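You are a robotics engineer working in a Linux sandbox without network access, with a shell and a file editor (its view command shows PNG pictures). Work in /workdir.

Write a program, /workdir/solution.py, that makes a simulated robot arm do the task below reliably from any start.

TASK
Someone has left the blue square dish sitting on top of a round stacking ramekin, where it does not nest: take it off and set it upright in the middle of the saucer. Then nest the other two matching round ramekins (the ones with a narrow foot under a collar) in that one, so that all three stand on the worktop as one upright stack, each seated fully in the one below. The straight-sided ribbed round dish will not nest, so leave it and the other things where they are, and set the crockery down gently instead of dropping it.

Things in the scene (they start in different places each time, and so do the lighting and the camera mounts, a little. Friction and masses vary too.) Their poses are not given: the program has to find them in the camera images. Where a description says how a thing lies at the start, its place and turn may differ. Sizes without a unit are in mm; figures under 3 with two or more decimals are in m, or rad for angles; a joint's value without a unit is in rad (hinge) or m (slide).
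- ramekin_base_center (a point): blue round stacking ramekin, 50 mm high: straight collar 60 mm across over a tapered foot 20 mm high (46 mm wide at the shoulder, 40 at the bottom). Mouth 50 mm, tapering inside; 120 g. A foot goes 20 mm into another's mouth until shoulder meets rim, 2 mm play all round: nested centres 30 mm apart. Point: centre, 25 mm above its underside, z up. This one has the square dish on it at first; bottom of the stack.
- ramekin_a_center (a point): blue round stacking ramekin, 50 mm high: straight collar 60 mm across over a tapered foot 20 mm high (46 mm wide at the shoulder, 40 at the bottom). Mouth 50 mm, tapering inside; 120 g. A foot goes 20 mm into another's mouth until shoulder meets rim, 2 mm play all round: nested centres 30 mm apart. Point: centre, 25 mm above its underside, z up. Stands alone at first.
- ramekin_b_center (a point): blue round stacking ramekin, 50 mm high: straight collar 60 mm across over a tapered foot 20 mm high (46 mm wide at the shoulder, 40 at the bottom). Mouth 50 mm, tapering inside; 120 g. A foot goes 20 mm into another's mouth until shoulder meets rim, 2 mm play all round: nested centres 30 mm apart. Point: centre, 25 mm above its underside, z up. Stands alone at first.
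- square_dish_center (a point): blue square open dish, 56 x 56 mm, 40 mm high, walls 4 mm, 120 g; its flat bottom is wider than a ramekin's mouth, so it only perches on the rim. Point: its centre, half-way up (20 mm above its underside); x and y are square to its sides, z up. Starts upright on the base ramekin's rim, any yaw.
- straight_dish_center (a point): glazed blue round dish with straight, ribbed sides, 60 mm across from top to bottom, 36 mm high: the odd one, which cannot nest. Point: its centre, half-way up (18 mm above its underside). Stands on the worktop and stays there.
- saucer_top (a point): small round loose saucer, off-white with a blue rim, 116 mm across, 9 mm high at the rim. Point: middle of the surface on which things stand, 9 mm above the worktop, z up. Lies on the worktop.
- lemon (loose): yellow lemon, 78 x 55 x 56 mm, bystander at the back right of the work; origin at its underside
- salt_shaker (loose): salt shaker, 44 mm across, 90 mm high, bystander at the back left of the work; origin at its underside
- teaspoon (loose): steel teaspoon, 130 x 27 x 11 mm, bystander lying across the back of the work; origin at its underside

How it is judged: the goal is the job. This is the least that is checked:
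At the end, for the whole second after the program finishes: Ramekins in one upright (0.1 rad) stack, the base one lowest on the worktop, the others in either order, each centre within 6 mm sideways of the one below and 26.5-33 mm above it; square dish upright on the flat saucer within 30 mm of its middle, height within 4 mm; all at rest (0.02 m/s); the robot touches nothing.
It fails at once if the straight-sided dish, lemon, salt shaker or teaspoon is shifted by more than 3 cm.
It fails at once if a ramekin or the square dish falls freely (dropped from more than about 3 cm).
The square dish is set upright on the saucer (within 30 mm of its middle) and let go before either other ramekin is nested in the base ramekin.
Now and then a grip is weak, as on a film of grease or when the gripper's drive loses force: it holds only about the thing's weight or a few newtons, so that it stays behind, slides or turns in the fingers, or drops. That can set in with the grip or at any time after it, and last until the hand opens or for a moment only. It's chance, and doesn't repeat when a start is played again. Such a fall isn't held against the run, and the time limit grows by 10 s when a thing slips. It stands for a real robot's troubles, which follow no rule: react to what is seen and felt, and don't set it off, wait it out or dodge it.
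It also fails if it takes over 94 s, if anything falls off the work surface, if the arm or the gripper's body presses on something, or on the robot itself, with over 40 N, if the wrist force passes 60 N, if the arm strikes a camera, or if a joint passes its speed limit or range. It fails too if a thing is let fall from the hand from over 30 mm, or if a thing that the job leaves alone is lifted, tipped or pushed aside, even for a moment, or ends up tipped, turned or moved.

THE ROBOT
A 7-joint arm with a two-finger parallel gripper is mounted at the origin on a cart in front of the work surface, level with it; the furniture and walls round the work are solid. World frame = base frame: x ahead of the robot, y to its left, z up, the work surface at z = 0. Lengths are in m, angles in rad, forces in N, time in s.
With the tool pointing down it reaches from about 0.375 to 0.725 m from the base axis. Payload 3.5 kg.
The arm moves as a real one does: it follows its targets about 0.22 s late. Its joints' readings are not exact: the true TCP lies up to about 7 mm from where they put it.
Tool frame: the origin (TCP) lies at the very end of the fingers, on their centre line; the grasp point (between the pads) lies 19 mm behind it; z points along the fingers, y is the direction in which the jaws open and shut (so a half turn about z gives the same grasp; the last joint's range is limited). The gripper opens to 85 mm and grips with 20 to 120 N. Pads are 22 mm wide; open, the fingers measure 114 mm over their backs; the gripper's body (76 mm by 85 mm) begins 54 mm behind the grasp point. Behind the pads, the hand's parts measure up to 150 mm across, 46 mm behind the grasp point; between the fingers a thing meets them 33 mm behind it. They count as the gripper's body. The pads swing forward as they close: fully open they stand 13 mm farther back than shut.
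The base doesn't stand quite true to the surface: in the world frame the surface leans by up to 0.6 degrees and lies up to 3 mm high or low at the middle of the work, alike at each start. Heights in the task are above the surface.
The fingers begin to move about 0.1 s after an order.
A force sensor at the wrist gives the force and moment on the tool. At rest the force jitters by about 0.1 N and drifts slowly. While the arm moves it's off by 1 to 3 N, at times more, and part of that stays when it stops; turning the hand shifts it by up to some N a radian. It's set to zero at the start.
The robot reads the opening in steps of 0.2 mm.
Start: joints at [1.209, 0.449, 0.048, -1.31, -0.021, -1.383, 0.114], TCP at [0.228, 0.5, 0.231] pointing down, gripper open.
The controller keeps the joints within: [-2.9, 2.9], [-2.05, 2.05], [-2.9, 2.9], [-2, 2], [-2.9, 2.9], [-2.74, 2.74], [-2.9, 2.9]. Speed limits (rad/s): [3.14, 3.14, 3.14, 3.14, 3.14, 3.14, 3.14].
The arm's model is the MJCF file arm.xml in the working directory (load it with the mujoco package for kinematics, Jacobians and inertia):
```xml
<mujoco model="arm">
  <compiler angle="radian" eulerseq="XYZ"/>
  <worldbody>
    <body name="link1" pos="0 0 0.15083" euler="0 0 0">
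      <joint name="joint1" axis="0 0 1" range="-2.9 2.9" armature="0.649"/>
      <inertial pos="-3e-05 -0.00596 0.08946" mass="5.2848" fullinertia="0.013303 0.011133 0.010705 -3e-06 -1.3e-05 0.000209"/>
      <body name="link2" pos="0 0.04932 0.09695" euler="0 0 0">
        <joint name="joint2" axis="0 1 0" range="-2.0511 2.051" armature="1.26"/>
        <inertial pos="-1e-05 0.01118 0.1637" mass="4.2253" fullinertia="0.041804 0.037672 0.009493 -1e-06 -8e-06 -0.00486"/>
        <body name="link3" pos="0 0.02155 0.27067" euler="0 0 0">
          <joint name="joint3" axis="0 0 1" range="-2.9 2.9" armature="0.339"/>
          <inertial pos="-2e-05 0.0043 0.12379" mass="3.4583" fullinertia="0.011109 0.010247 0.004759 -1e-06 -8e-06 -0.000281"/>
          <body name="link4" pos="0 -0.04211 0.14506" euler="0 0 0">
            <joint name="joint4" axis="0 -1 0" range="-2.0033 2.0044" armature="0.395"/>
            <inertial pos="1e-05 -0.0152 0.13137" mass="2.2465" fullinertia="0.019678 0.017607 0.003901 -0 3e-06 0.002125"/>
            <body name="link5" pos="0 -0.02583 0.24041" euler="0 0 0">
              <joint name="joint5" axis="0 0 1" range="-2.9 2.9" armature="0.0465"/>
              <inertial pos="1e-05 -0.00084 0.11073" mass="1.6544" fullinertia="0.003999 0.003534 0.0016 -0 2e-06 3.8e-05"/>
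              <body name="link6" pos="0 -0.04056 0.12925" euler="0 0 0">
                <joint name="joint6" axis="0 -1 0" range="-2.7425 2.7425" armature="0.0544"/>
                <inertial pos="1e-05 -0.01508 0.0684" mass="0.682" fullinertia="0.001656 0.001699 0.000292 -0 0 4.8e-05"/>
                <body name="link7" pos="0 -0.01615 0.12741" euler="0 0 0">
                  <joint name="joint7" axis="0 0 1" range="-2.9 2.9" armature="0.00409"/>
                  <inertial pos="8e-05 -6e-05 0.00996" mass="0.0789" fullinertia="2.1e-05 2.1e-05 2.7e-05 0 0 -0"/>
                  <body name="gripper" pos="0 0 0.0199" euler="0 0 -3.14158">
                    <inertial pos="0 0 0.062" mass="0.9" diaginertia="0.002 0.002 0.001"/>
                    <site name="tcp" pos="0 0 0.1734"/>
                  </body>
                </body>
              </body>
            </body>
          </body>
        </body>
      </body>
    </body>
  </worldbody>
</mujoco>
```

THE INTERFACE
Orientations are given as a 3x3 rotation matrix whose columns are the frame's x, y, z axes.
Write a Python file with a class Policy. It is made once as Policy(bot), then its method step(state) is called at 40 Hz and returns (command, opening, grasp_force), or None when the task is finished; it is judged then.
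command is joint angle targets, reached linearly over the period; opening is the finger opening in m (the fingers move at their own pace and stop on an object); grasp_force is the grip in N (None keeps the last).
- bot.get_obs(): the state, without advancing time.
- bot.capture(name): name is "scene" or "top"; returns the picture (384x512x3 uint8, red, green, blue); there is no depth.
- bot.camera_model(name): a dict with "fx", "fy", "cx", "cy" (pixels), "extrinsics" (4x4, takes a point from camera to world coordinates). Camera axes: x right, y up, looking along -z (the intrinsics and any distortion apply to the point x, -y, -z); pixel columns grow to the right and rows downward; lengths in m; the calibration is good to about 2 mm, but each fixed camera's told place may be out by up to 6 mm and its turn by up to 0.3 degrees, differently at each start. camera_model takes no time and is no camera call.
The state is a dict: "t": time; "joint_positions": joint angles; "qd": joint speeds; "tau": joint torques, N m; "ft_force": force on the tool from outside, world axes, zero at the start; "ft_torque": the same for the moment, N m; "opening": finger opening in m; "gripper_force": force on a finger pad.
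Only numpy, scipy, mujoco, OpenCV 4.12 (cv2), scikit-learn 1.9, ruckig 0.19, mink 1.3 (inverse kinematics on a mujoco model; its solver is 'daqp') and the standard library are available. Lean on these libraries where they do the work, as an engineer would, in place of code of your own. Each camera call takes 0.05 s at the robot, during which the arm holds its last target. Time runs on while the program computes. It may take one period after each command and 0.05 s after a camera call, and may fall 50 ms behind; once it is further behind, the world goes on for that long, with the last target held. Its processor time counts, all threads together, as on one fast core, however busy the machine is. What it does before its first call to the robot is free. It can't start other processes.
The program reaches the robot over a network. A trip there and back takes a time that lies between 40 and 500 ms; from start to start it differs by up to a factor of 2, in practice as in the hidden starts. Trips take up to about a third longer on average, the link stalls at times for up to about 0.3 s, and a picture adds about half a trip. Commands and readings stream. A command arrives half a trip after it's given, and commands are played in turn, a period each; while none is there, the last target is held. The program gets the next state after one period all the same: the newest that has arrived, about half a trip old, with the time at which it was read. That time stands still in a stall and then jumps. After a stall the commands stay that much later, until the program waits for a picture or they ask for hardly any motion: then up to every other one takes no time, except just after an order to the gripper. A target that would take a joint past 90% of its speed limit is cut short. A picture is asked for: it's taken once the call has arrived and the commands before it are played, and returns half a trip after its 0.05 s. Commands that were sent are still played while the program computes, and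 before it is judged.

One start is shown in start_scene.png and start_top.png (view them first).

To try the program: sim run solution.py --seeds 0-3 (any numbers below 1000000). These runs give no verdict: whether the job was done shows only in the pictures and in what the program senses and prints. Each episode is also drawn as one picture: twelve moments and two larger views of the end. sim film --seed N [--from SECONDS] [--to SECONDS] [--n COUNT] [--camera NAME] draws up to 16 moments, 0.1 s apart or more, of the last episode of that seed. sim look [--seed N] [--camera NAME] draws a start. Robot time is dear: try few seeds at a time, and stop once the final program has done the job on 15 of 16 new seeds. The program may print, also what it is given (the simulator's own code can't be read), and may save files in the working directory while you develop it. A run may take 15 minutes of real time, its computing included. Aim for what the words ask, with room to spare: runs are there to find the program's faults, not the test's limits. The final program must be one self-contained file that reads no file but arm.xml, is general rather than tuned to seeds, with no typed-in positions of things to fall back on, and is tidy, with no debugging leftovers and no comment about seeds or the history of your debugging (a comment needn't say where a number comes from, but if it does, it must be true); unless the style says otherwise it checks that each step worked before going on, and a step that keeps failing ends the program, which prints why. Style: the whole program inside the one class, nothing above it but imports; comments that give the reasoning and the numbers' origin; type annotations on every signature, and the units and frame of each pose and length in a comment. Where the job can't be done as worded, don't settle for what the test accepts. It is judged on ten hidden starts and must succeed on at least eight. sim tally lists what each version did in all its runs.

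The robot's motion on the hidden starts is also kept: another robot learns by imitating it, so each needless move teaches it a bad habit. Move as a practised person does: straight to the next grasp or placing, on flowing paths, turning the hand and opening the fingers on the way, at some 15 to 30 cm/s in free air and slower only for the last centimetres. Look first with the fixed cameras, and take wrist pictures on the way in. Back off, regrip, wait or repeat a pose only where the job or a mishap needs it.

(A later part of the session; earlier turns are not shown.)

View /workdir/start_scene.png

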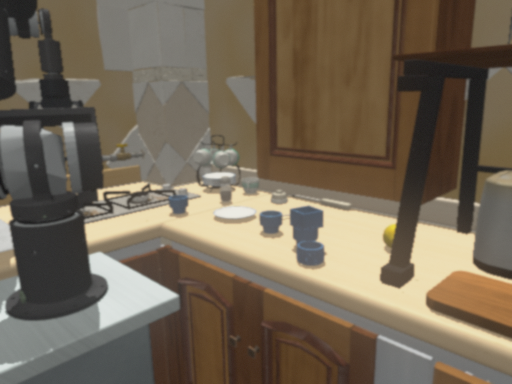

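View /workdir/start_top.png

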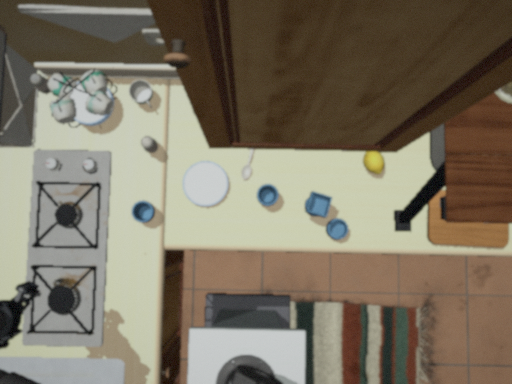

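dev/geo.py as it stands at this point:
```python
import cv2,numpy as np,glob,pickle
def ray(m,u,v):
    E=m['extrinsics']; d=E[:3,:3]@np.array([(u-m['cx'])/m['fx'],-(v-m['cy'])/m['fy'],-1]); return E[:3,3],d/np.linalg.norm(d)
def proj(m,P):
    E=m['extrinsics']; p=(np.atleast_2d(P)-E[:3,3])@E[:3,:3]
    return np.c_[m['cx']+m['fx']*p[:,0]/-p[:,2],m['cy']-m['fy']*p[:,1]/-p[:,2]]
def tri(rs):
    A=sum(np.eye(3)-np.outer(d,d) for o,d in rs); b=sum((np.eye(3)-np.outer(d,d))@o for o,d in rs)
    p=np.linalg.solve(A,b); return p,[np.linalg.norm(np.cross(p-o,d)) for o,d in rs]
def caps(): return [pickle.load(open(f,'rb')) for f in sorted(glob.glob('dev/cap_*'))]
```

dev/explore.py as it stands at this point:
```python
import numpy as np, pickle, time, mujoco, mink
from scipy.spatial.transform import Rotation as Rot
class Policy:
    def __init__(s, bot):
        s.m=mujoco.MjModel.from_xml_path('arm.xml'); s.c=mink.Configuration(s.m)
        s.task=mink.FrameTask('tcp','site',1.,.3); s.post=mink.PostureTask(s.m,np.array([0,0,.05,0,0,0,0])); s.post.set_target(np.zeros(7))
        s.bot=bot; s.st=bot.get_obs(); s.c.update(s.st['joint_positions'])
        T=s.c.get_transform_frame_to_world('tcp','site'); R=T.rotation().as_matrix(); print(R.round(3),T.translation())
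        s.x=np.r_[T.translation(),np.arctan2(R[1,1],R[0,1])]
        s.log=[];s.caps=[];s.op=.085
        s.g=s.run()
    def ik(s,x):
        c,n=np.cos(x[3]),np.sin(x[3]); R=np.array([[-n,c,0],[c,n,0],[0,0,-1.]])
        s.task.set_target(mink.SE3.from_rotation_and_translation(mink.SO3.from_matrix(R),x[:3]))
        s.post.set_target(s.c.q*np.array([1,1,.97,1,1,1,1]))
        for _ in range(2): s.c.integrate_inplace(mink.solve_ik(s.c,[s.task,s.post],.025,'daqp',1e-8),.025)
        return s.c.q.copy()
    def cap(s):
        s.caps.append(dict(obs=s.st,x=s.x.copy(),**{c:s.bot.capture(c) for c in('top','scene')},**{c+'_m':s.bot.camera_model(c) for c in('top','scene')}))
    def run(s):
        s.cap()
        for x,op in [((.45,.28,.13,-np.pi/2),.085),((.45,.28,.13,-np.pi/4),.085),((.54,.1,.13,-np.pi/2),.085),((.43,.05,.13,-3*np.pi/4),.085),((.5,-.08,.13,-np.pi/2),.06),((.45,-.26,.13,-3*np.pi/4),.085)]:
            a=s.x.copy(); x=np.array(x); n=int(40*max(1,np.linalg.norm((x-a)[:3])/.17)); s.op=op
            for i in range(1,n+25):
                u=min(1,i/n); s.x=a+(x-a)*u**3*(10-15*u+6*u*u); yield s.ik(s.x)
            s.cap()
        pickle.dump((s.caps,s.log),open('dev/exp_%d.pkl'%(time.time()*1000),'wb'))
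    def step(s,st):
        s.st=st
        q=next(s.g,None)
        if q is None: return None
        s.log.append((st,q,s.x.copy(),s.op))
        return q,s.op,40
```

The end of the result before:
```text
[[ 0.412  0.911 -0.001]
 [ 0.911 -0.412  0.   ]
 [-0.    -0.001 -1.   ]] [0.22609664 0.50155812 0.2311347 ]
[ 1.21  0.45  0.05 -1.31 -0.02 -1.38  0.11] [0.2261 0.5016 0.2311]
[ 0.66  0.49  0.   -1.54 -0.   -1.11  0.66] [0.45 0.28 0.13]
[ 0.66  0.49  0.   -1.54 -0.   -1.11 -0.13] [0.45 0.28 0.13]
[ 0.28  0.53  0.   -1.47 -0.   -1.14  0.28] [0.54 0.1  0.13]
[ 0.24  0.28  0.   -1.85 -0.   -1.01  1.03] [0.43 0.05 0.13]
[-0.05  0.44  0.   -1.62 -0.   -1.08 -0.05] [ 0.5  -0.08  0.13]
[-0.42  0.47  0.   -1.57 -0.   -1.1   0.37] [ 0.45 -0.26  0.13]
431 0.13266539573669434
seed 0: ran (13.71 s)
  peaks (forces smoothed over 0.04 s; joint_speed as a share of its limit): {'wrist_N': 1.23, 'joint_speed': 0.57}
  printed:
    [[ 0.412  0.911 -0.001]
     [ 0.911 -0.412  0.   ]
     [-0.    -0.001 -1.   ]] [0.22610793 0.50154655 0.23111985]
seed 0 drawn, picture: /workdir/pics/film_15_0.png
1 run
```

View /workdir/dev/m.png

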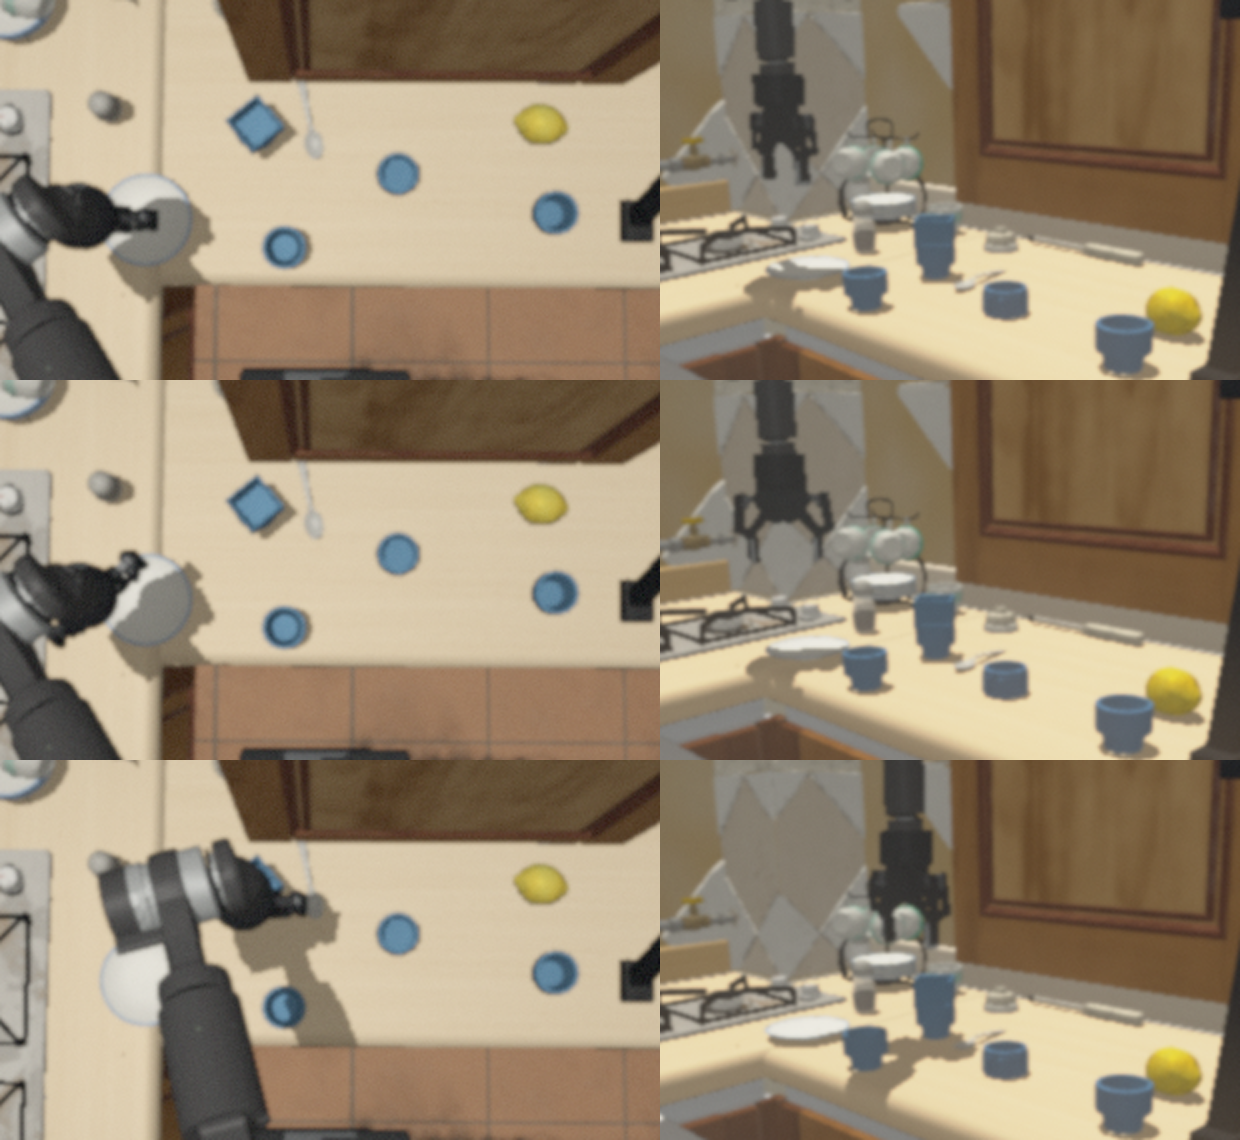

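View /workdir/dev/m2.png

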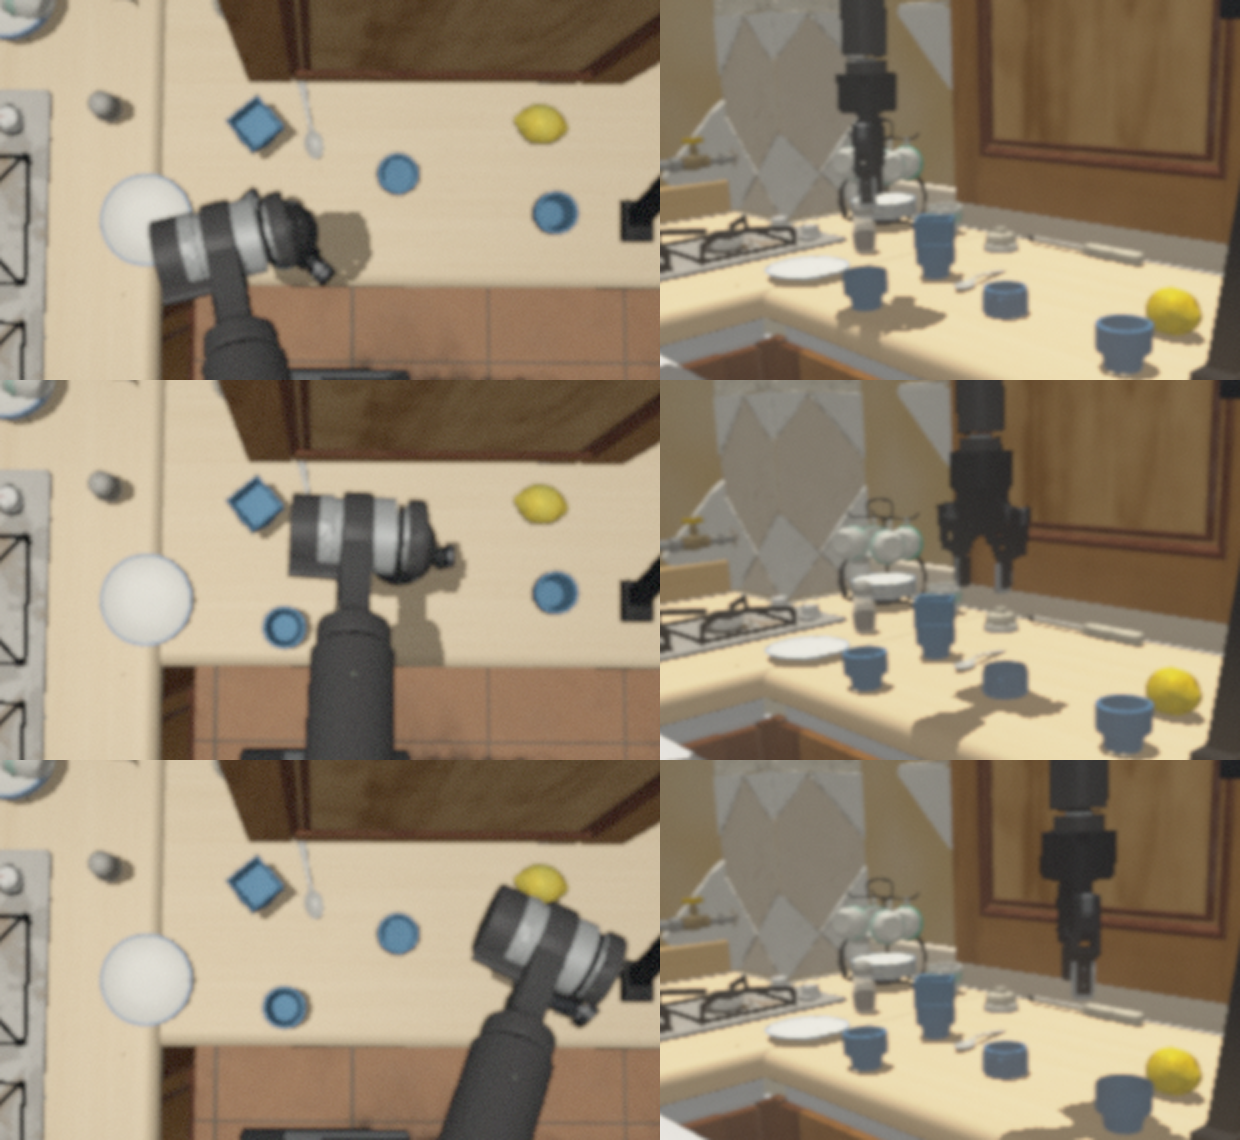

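```bash
cd /workdir; cat >> dev/geo.py <<'E'
import mujoco
M=mujoco.MjModel.from_xml_path('arm.xml'); Dt=mujoco.MjData(M)
def fk(q,body=None):
    Dt.qpos[:]=q; mujoco.mj_kinematics(M,Dt)
    if body: return Dt.body(body).xpos.copy(),Dt.body(body).xmat.reshape(3,3).copy()
    return Dt.site('tcp').xpos.copy(),Dt.site('tcp').xmat.reshape(3,3).copy()
def plot(t,rows,fn='dev/m.png',W=1500,H=170):
    out=[]
    for name,Y in rows:
        Y=np.asarray(Y,float).reshape(len(t),-1); im=np.full((H,W,3),255,np.uint8); lo,hi=Y.min(),Y.max()+1e-9
        X=(np.asarray(t)-t[0])/(t[-1]-t[0])*(W-1)
        for s in range(int(t[0])+1,int(t[-1])+1):
            x=int((s-t[0])/(t[-1]-t[0])*W); cv2.line(im,(x,0),(x,H),(225,)*3); cv2.putText(im,str(s),(x,H-3),0,.35,(90,)*3)
        y0=int(H-5-(0-lo)/(hi-lo)*(H-10)); cv2.line(im,(0,y0),(W,y0),(200,)*3)
        for k in range(Y.shape[1]): cv2.polylines(im,[np.c_[X,H-5-(Y[:,k]-lo)/(hi-lo)*(H-10)].astype(np.int32)],False,[(0,0,255),(0,160,0),(255,0,0),(0,0,0),(200,0,200),(0,150,200),(150,150,0)][k],1,16)
        cv2.putText(im,'%s [%.4g, %.4g]'%(name,lo,hi),(5,15),0,.5,(0,0,0)); im[-1]=0; out.append(im)
    cv2.imwrite(fn,np.vstack(out))
E
cat > dev/t3.py <<'E'
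from geo import *
C,L=pickle.load(open(sorted(glob.glob('dev/exp_*'))[-1],'rb'))
t=np.array([l[0]['t'] for l in L]); P=np.array([fk(l[0]['joint_positions'])[0] for l in L]); X=np.array([l[2][:3] for l in L])
plot(t,[('z',np.c_[P[:,1],X[:,1]]),('err',P-X),('errclip',np.clip(P-X,-.003,.003)),('F',[l[0]['ft_force'] for l in L]),('T',[l[0]['ft_torque'] for l in L]),('op',[l[0]['opening'] for l in L]),('dt',np.r_[0,np.diff(t)])])
for c in C: print((fk(c['obs']['joint_positions'])[0]-c['x'][:3]).round(4))
E
python dev/t3.py
```

View /workdir/dev/m.png

```text
[0. 0. 0.]
[-0.0003  0.0004  0.    ]
[ 0.0002 -0.0003 -0.    ]
[-0.0001  0.0001  0.0001]
[-0.      0.0001 -0.0001]
[ 0.0001 -0.0001  0.0001]
[0.0001 0.0004 0.    ]
```

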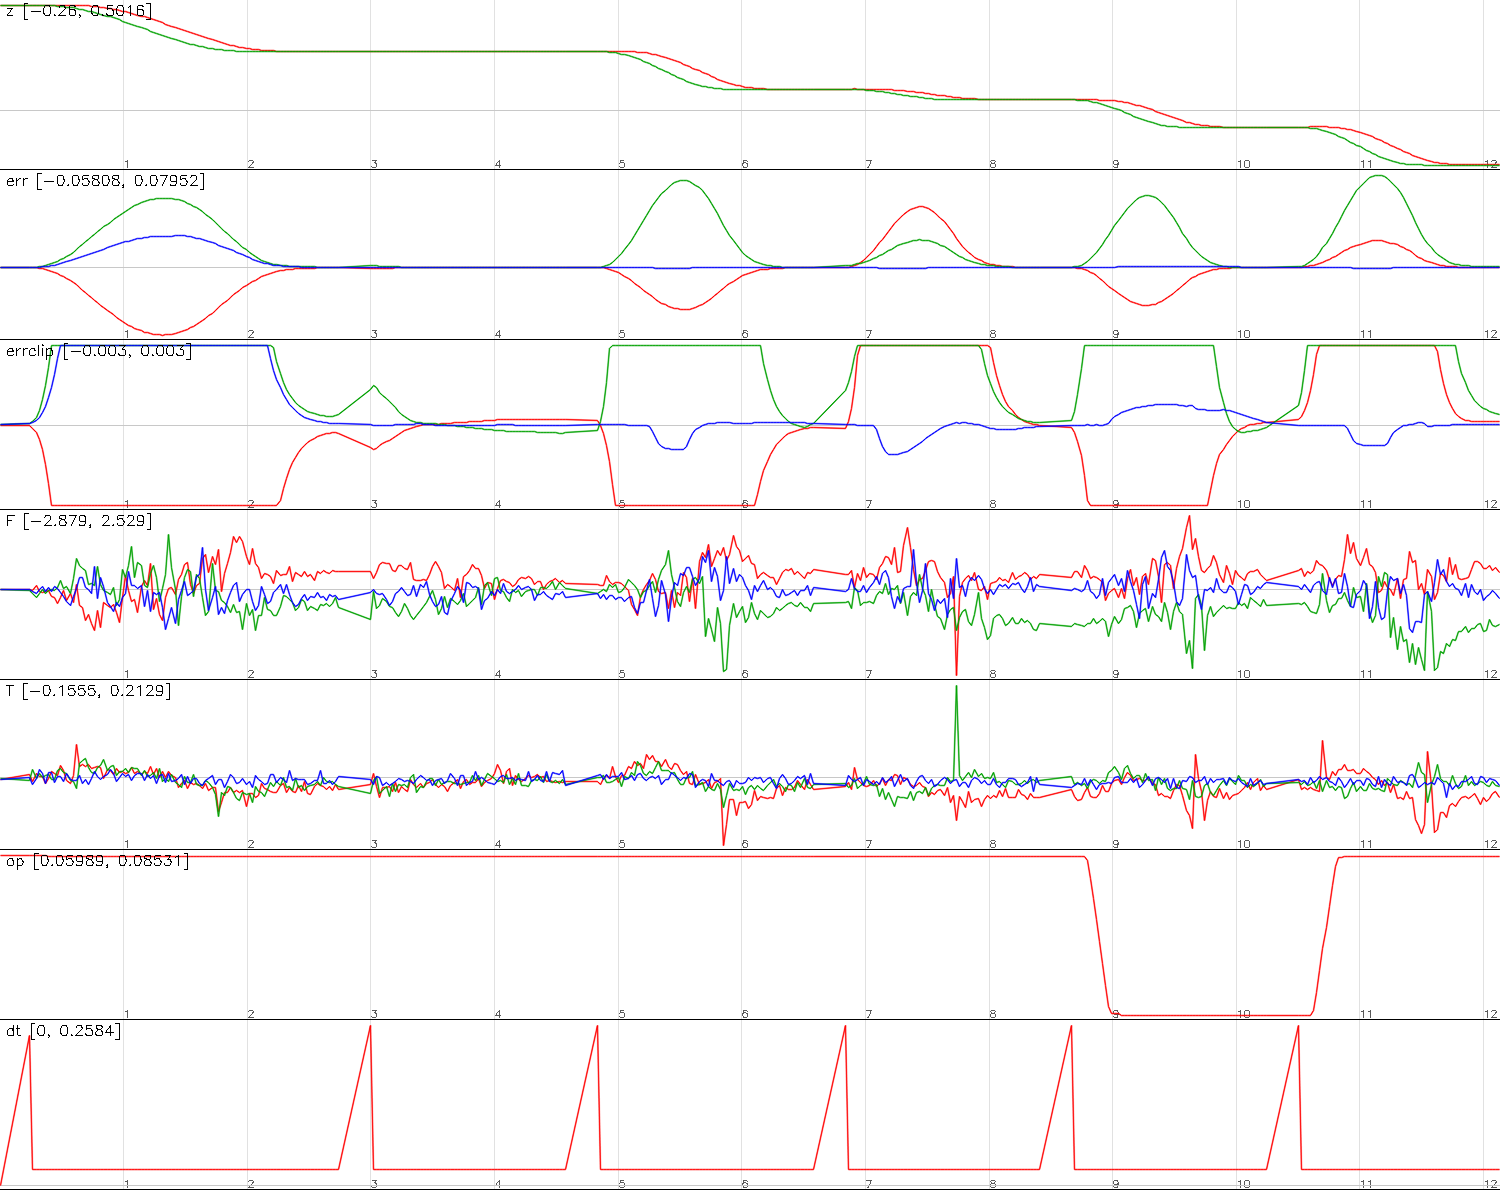

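```bash
cd /workdir; cat > dev/t4.py <<'E'
from geo import *
C,L=pickle.load(open(sorted(glob.glob('dev/exp_*'))[-1],'rb'))
def view(c,cam,body,o,ax,ay,half,S=500,step=.02):
    p,R=fk(c['obs']['joint_positions'],body)
    g=np.linspace(-half,half,S); U,V=np.meshgrid(g,g)
    P=(np.array(o)+U[...,None]*np.array(ax)+V[...,None]*np.array(ay)).reshape(-1,3)@R.T+p
    uv=proj(c[cam+'_m'],P).reshape(S,S,2).astype(np.float32)
    im=cv2.remap(c[cam][...,::-1].copy(),uv[...,0],uv[...,1],cv2.INTER_CUBIC)
    im=(255*(im/255.)**.7).astype(np.uint8)
    for a in np.arange(-half,half+1e-6,step):
        for b in np.arange(-half,half+1e-6,step):
            cv2.circle(im,(int((a+half)/2/half*(S-1)),int((b+half)/2/half*(S-1))),3 if abs(a)+abs(b)<1e-6 else 1,(0,0,255),-1)
    return im
print(fk(C[1]['obs']['joint_positions'],'link6')[1].round(2))
ims=[view(c,'top','link6',(0,.04,0),(0,-1,0),(1,0,0),.12) for c in C[1:]]
ims2=[view(C[i],'scene',None,(0,0,-.1),ax,(0,0,1),.12) for i,ax in ((2,(0,1,0)),(4,(1,0,0)),(6,(1,0,0)))]
cv2.imwrite('dev/m.png',np.vstack([np.hstack(ims[:3]),np.hstack(ims[3:]),np.hstack(ims2)]))
E
python dev/t4.py
```

View /workdir/dev/m.png

```text
[[-0.79 -0.61 -0.  ]
 [-0.61  0.79  0.  ]
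 [ 0.    0.   -1.  ]]
```

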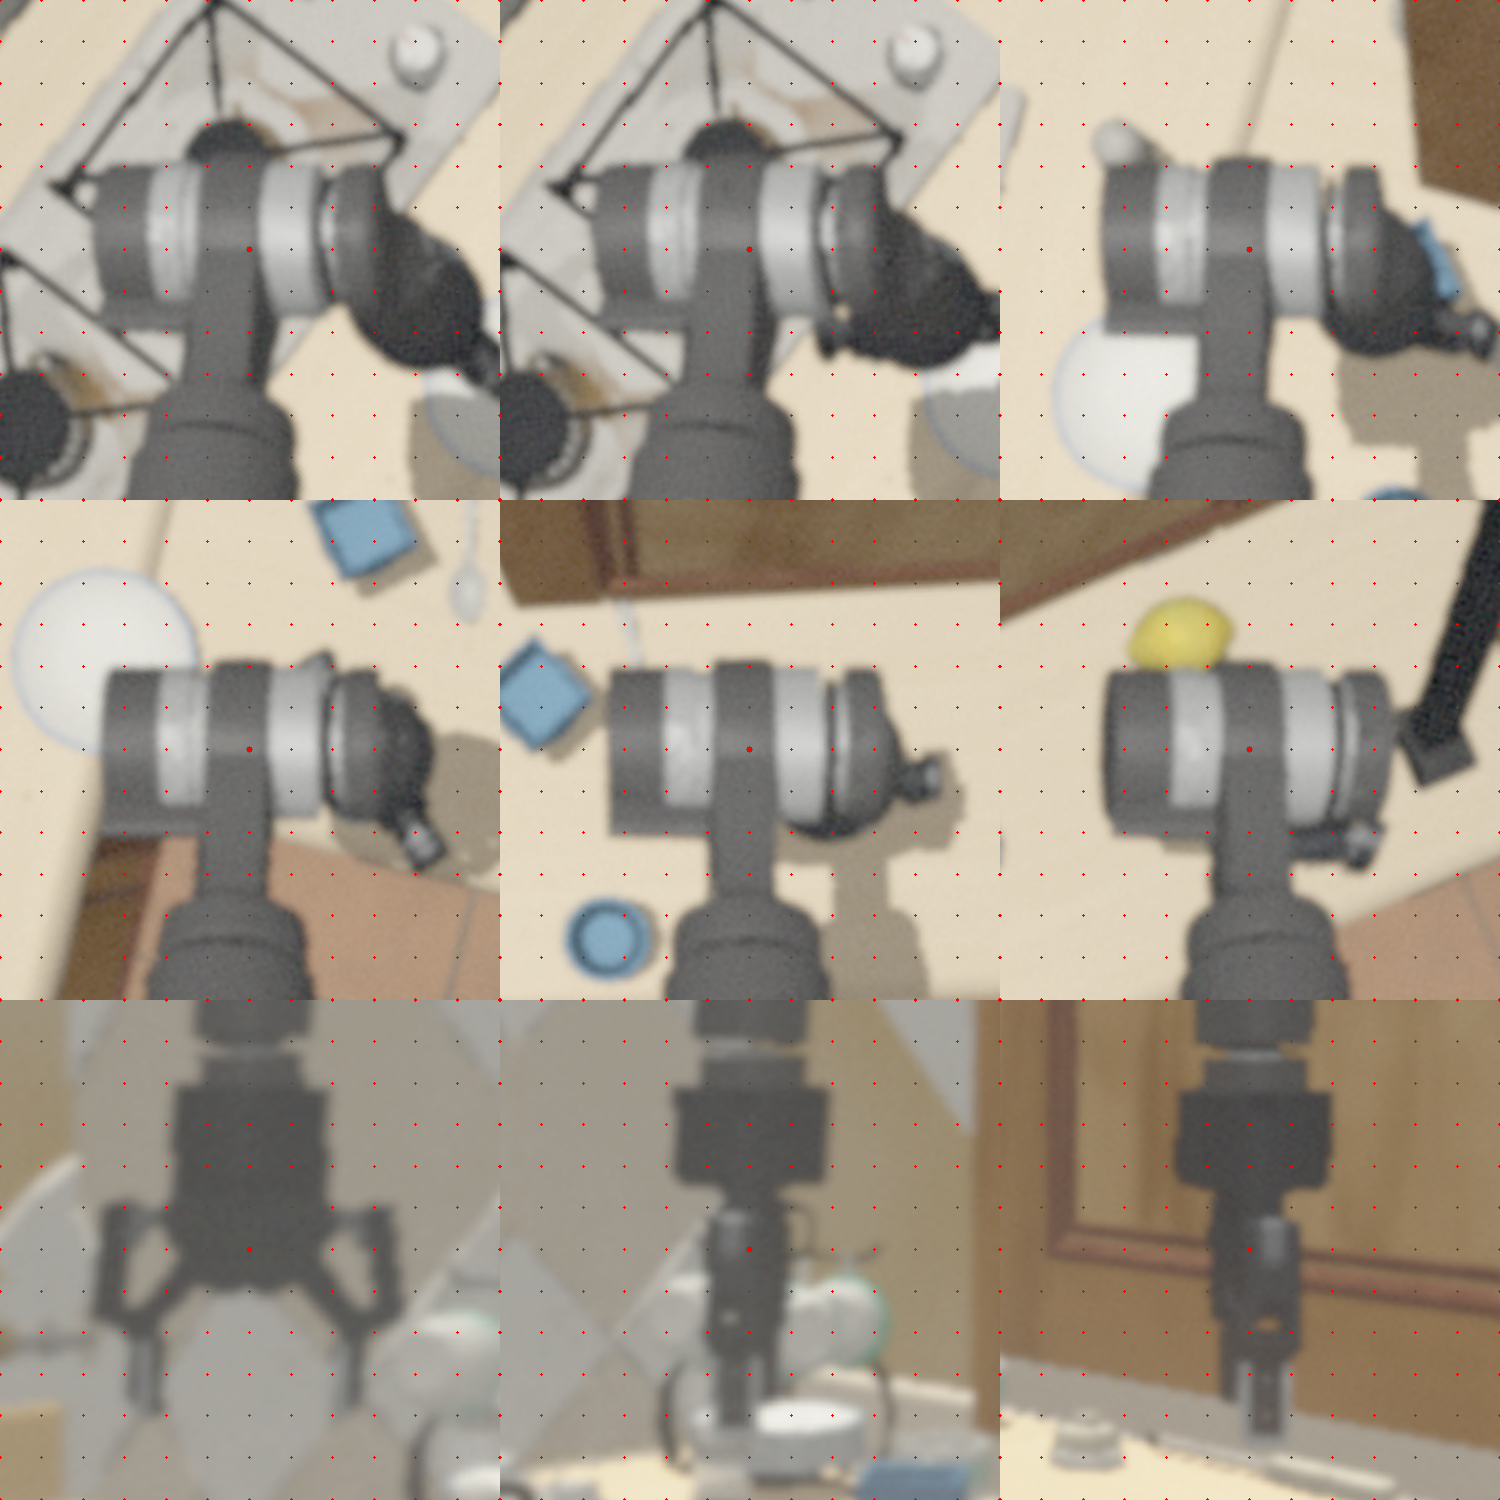

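```bash
cd /workdir; cat > dev/t5.py <<'E'
from geo import *
D=caps(); rows=[]
for d in D[::2]+[D[11],D[13]]:
    im=cv2.GaussianBlur(d['top'].astype(np.float32),(0,0),.7)[120:260,100:420]; r,g,b=im.transpose(2,0,1)
    c=(b-r)/(b+r+20); y=(g-b)/(g+b+20)
    f=lambda a:cv2.cvtColor(np.clip(a,0,255).astype(np.uint8),8)
    s=d['scene'].astype(np.float32)[150:290,100:420]; cs=(s[...,2]-s[...,0])/(s[...,2]+s[...,0]+20)
    rows.append(np.hstack([im[...,::-1].astype(np.uint8),f(128+(c-np.median(c))*1200),f(128+(y-np.median(y))*600),f((c>.1)*127+(c>.16)*128),f((cs>.1)*127+(cs>.16)*128)]))
cv2.imwrite('dev/m.png',np.vstack(rows))
E
python dev/t5.py
```

View /workdir/dev/m.png

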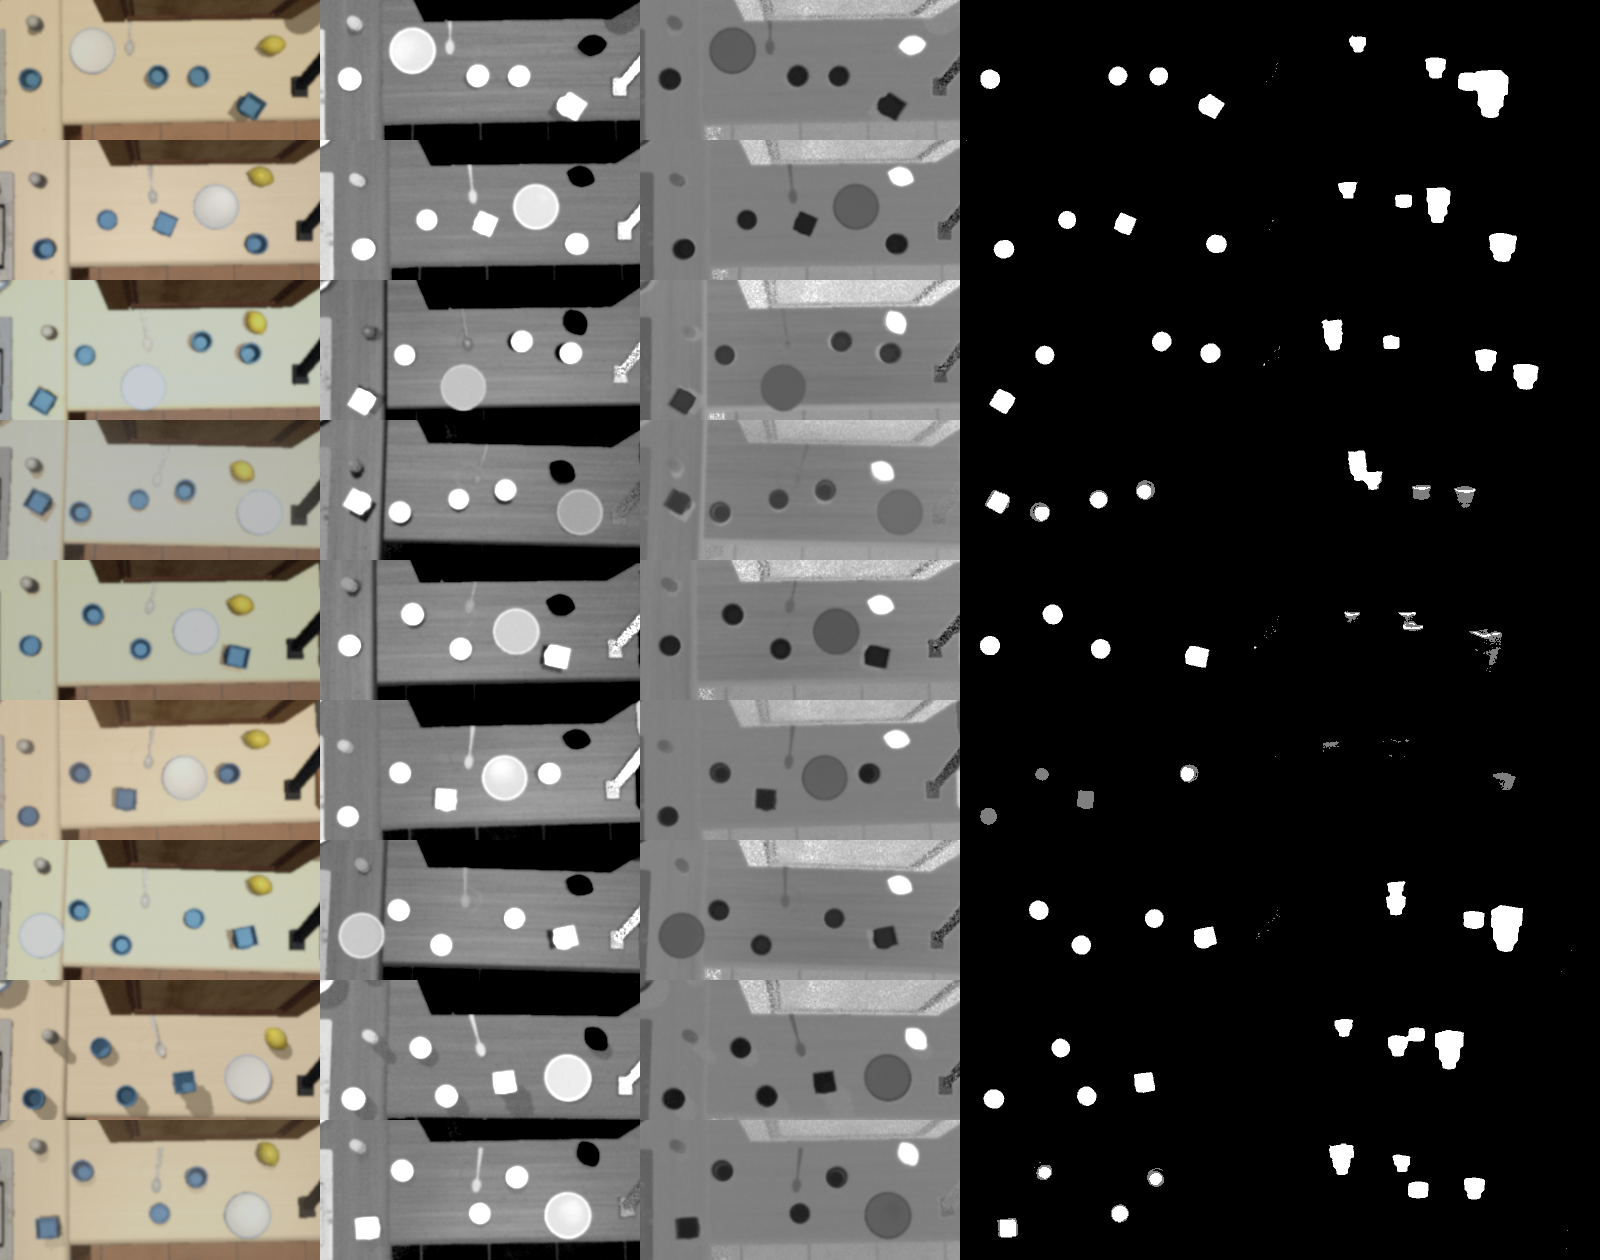

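```bash
cd /workdir; cat > dev/t5.py <<'E'
from geo import *
D=caps(); rows=[]
for i in (6,8,10,4,13):
    d=D[i]
    s=d['scene'].astype(np.float32)[150:290,130:380]; cs=(s[...,2]-s[...,0])/(s[...,2]+s[...,0]+20)
    f=lambda a:cv2.cvtColor(np.clip(a,0,255).astype(np.uint8),8)
    rows.append(cv2.resize(np.hstack([s[...,::-1].astype(np.uint8),f(128+cs*500),f(128+1.5*(s[...,2]-s[...,0]))]),None,fx=2,fy=2,interpolation=0))
cv2.imwrite('dev/m.png',np.vstack(rows))
for d in D:
    out=[]
    for c in ('top','scene'):
        s=cv2.GaussianBlur(d[c].astype(np.float32),(0,0),1)[150:290,130:380].reshape(-1,3); cs=(s[:,2]-s[:,0])/(s[:,2]+s[:,0]+20)
        o=np.argsort(-cs); uv=proj(d[c+'_m'],np.random.uniform([.42,-.3,0],[.6,.3,0],(300,3))).astype(int)
        out+=[np.median(d[c][uv[:,1],uv[:,0]],0),s[o[100:400]].mean(0).round(),s[o[700:900]].mean(0).round()]
    print(*out)
E
python dev/t5.py
```

View /workdir/dev/m.png

```text
[208. 191. 158.] [ 79. 113. 131.] [ 71. 100. 114.] [224.  197.5 146. ] [ 60.  87. 102.] [57. 82. 95.]
[207. 191. 163.] [ 83. 116. 138.] [ 87. 120. 142.] [229. 215. 171.] [ 83.  98. 110.] [ 84.  96. 105.]
[215. 199. 173.] [ 88. 121. 148.] [ 91. 122. 147.] [225.  211.5 168. ] [54. 76. 94.] [48. 66. 81.]
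[204. 209. 196.] [ 88. 127. 153.] [ 94. 133. 159.] [226. 219. 172.] [ 76.  92. 103.] [76. 88. 95.]
[199. 204. 190.] [ 91. 128. 152.] [106. 148. 172.] [234. 234. 189.] [ 60.  88. 107.] [51. 74. 90.]
[217. 201. 170.] [ 68.  97. 115.] [ 84. 117. 135.] [224. 203. 162.] [ 62.  90. 109.] [ 58.  83. 100.]
[184. 185. 176.] [102. 133. 158.] [ 91. 112. 129.] [230. 213. 172.] [ 61.  84. 104.] [ 81.  95. 111.]
[202. 209. 190.] [ 88. 123. 142.] [102. 139. 159.] [231. 218. 163.] [ 77.  93. 102.] [81. 94. 99.]
[188. 190. 168.] [ 79. 113. 139.] [ 80. 111. 136.] [239. 229. 188.] [ 80.  95. 109.] [74. 83. 92.]
[200. 202. 180.] [ 82. 114. 141.] [ 98. 134. 162.] [241. 230. 192.] [ 56.  80. 103.] [53. 75. 96.]
[215. 199. 170.] [102. 120. 141.] [100. 109. 120.] [219. 190. 145.] [ 85.  95. 106.] [ 85.  92. 100.]
[207. 190. 162.] [ 58.  84. 104.] [ 70.  96. 117.] [182.  161.  127.5] [53. 77. 97.] [51. 73. 91.]
[205. 207. 184.] [ 90. 128. 153.] [104. 146. 172.] [230. 218. 177.] [51. 77. 96.] [43. 63. 78.]
[208. 196. 168.] [109. 136. 162.] [ 98. 115. 133.] [225. 206. 165.] [53. 75. 98.] [49. 69. 89.]
```

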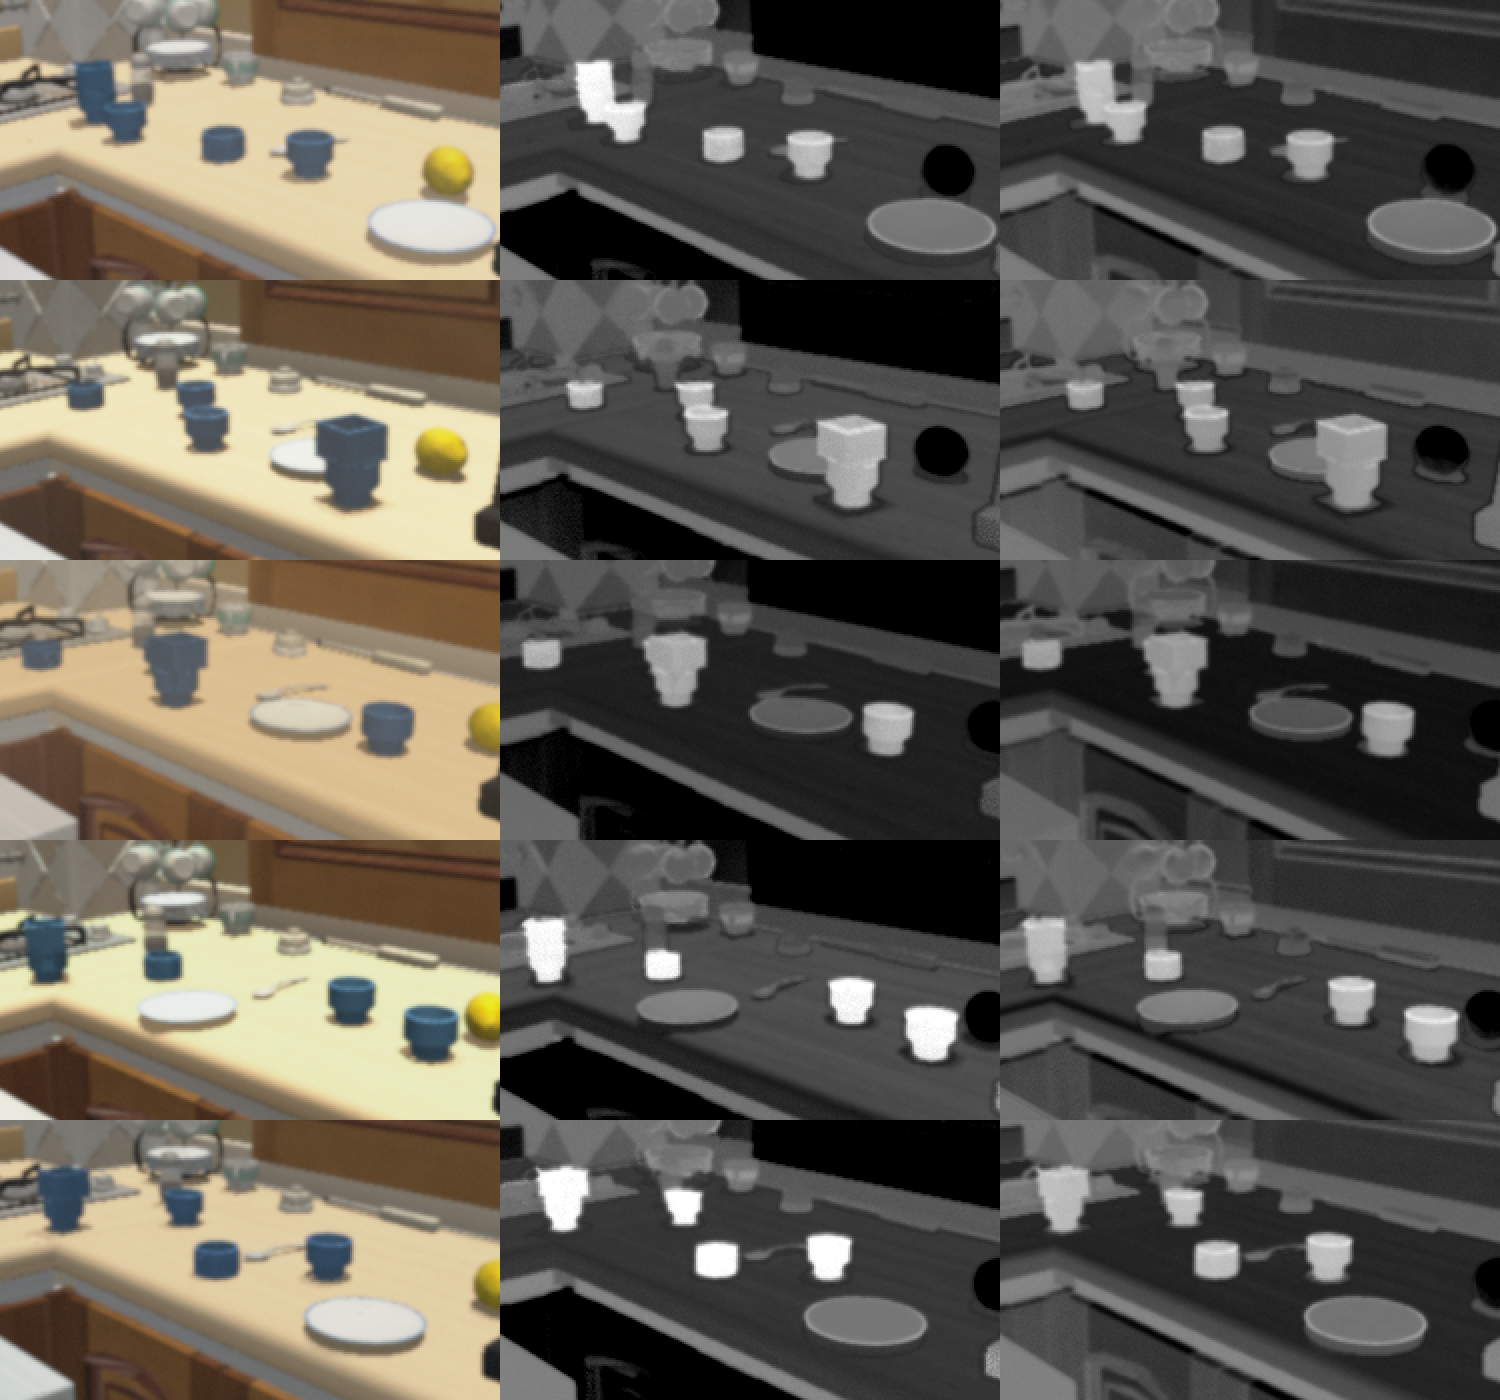

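```bash
cd /workdir; python - <<'E'
s=open('dev/explore.py').read()
a=s.index('    def run(s)'); b=s.index('    def step')
s=s[:a]+'''    def go(s,x,v=.17,wait=0):
        a=s.x.copy(); x=np.array(x,float); n=int(40*max(.6,np.linalg.norm((x-a)[:3])/v,abs(x[3]-a[3])/1.2))
        for i in range(1,n+1+wait):
            u=min(1,i/n); s.x=a+(x-a)*u**3*(10-15*u+6*u*u); yield s.ik(s.x)
    def run(s):
        import cv2
        s.cap(); s.op=0
        c=s.caps[0]; m=c['top_m']; E=m['extrinsics']
        X,Y=np.meshgrid(np.arange(.36,.66,.002),np.arange(-.42,.42,.002),indexing='ij')
        p=(np.stack([X,Y,0*X+.02],-1)-E[:3,3])@E[:3,:3]
        im=cv2.GaussianBlur(cv2.remap(c['top'].astype(np.float32),(m['cx']-m['fx']*p[...,0]/p[...,2]).astype('f'),(m['cy']+m['fy']*p[...,1]/p[...,2]).astype('f'),1),(0,0),1.5)
        med=np.median(im.reshape(-1,3),0); g=im[...,1]-im[...,2]
        free=(abs(im-med).max(-1)<28)&(abs(g-np.median(g))<12)
        d=cv2.distanceTransform(np.pad(free,1).astype(np.uint8),2,5)[1:-1,1:-1]*.002
        ok=(d>.055)&(X<.565)&(np.hypot(X,Y)>.44)&(Y>-.3)&(Y<.34)
        for g in [(.45,.3),(.56,.15),(.43,0),(.56,-.1),(.45,-.27)]:
            k=np.argmin(np.where(ok,np.hypot(X-g[0],Y-g[1]),9)); x,y=X.flat[k],Y.flat[k]; ok&=np.hypot(X-x,Y-y)>.07
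            if d.flat[k]<.055: continue
            yield from s.go((x,y,.125,-np.pi/2)); yield from s.go((x,y,.011,-np.pi/2),.12,14)
            f0=np.mean([l[0]['ft_force'][2] for l in s.log[-4:]])
            while s.st['ft_force'][2]-f0<2.5 and s.x[2]>-.012:
                s.x[2]-=.008/40; yield s.ik(s.x)
            cc=mink.Configuration(s.m); cc.update(s.st['joint_positions']); P=cc.get_transform_frame_to_world('tcp','site').translation()
            print('touch',P.round(4),s.x[2],s.st['t']); s.x[2]=P[2]+.0005
            for _ in range(12): yield s.ik(s.x)
            s.cap()
            yield from s.go((x,y,.125,-np.pi/2),.14)
        pickle.dump((s.caps,s.log),open('dev/touch_%d.pkl'%(time.time()*1000),'wb'))
'''+s[b:]
open('dev/touch.py','w').write(s)
E
sim run dev/touch.py --seeds 0,4 || sim run dev/touch.py --seeds 0-1; sed 's/exp_/touch_/' dev/t3.py > dev/t6.py; python dev/t6.py >/dev/null
```

View /workdir/dev/m.png

```text
seed 0: ran (29.57 s)
  peaks (forces smoothed over 0.04 s; joint_speed as a share of its limit): {'wrist_N': 16.87, 'joint_speed': 0.26}
  printed:
    [[ 0.412  0.911 -0.001]
     [ 0.911 -0.412  0.   ]
     [-0.    -0.001 -1.   ]] [0.22610793 0.50154655 0.23111985]
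    touch [0.48   0.1359 0.    ] -0.002200000000000007 5.8417
    touch [ 4.9e-01  8.0e-03 -4.0e-04] -0.0026000000000000073 11.0
    touch [ 4.38e-01 -4.20e-02 -3.00e-04] -0.002400000000000007 15.9833
    touch [ 0.564  -0.17   -0.0011] -0.0032000000000000075 21.5167
    touch [ 0.4281 -0.2279 -0.0009] -0.0030000000000000074 26.825
seed 4: ran (30.12 s)
  peaks (forces smoothed over 0.04 s; joint_speed as a share of its limit): {'wrist_N': 20.89, 'joint_speed': 0.25}
  printed:
    [[ 0.412  0.911 -0.001]
     [ 0.911 -0.412  0.   ]
     [-0.    -0.001 -1.   ]] [0.22610784 0.50154826 0.23111928]
    touch [4.341e-01 1.798e-01 3.000e-04] -0.002000000000000007 5.525
    touch [ 5.44e-01  6.00e-02 -4.00e-04] -0.0028000000000000073 10.975
    touch [ 4.4e-01 -2.2e-02 -3.0e-04] -0.0026000000000000073 16.2333
    touch [ 0.564  -0.162  -0.0011] -0.0034000000000000076 21.9167
    touch [ 0.424  -0.1939 -0.0008] -0.0030000000000000074 27.2667
seed 0 drawn, picture: /workdir/pics/film_17_0.png
seed 4 drawn, picture: /workdir/pics/film_17_4.png
2 run
```

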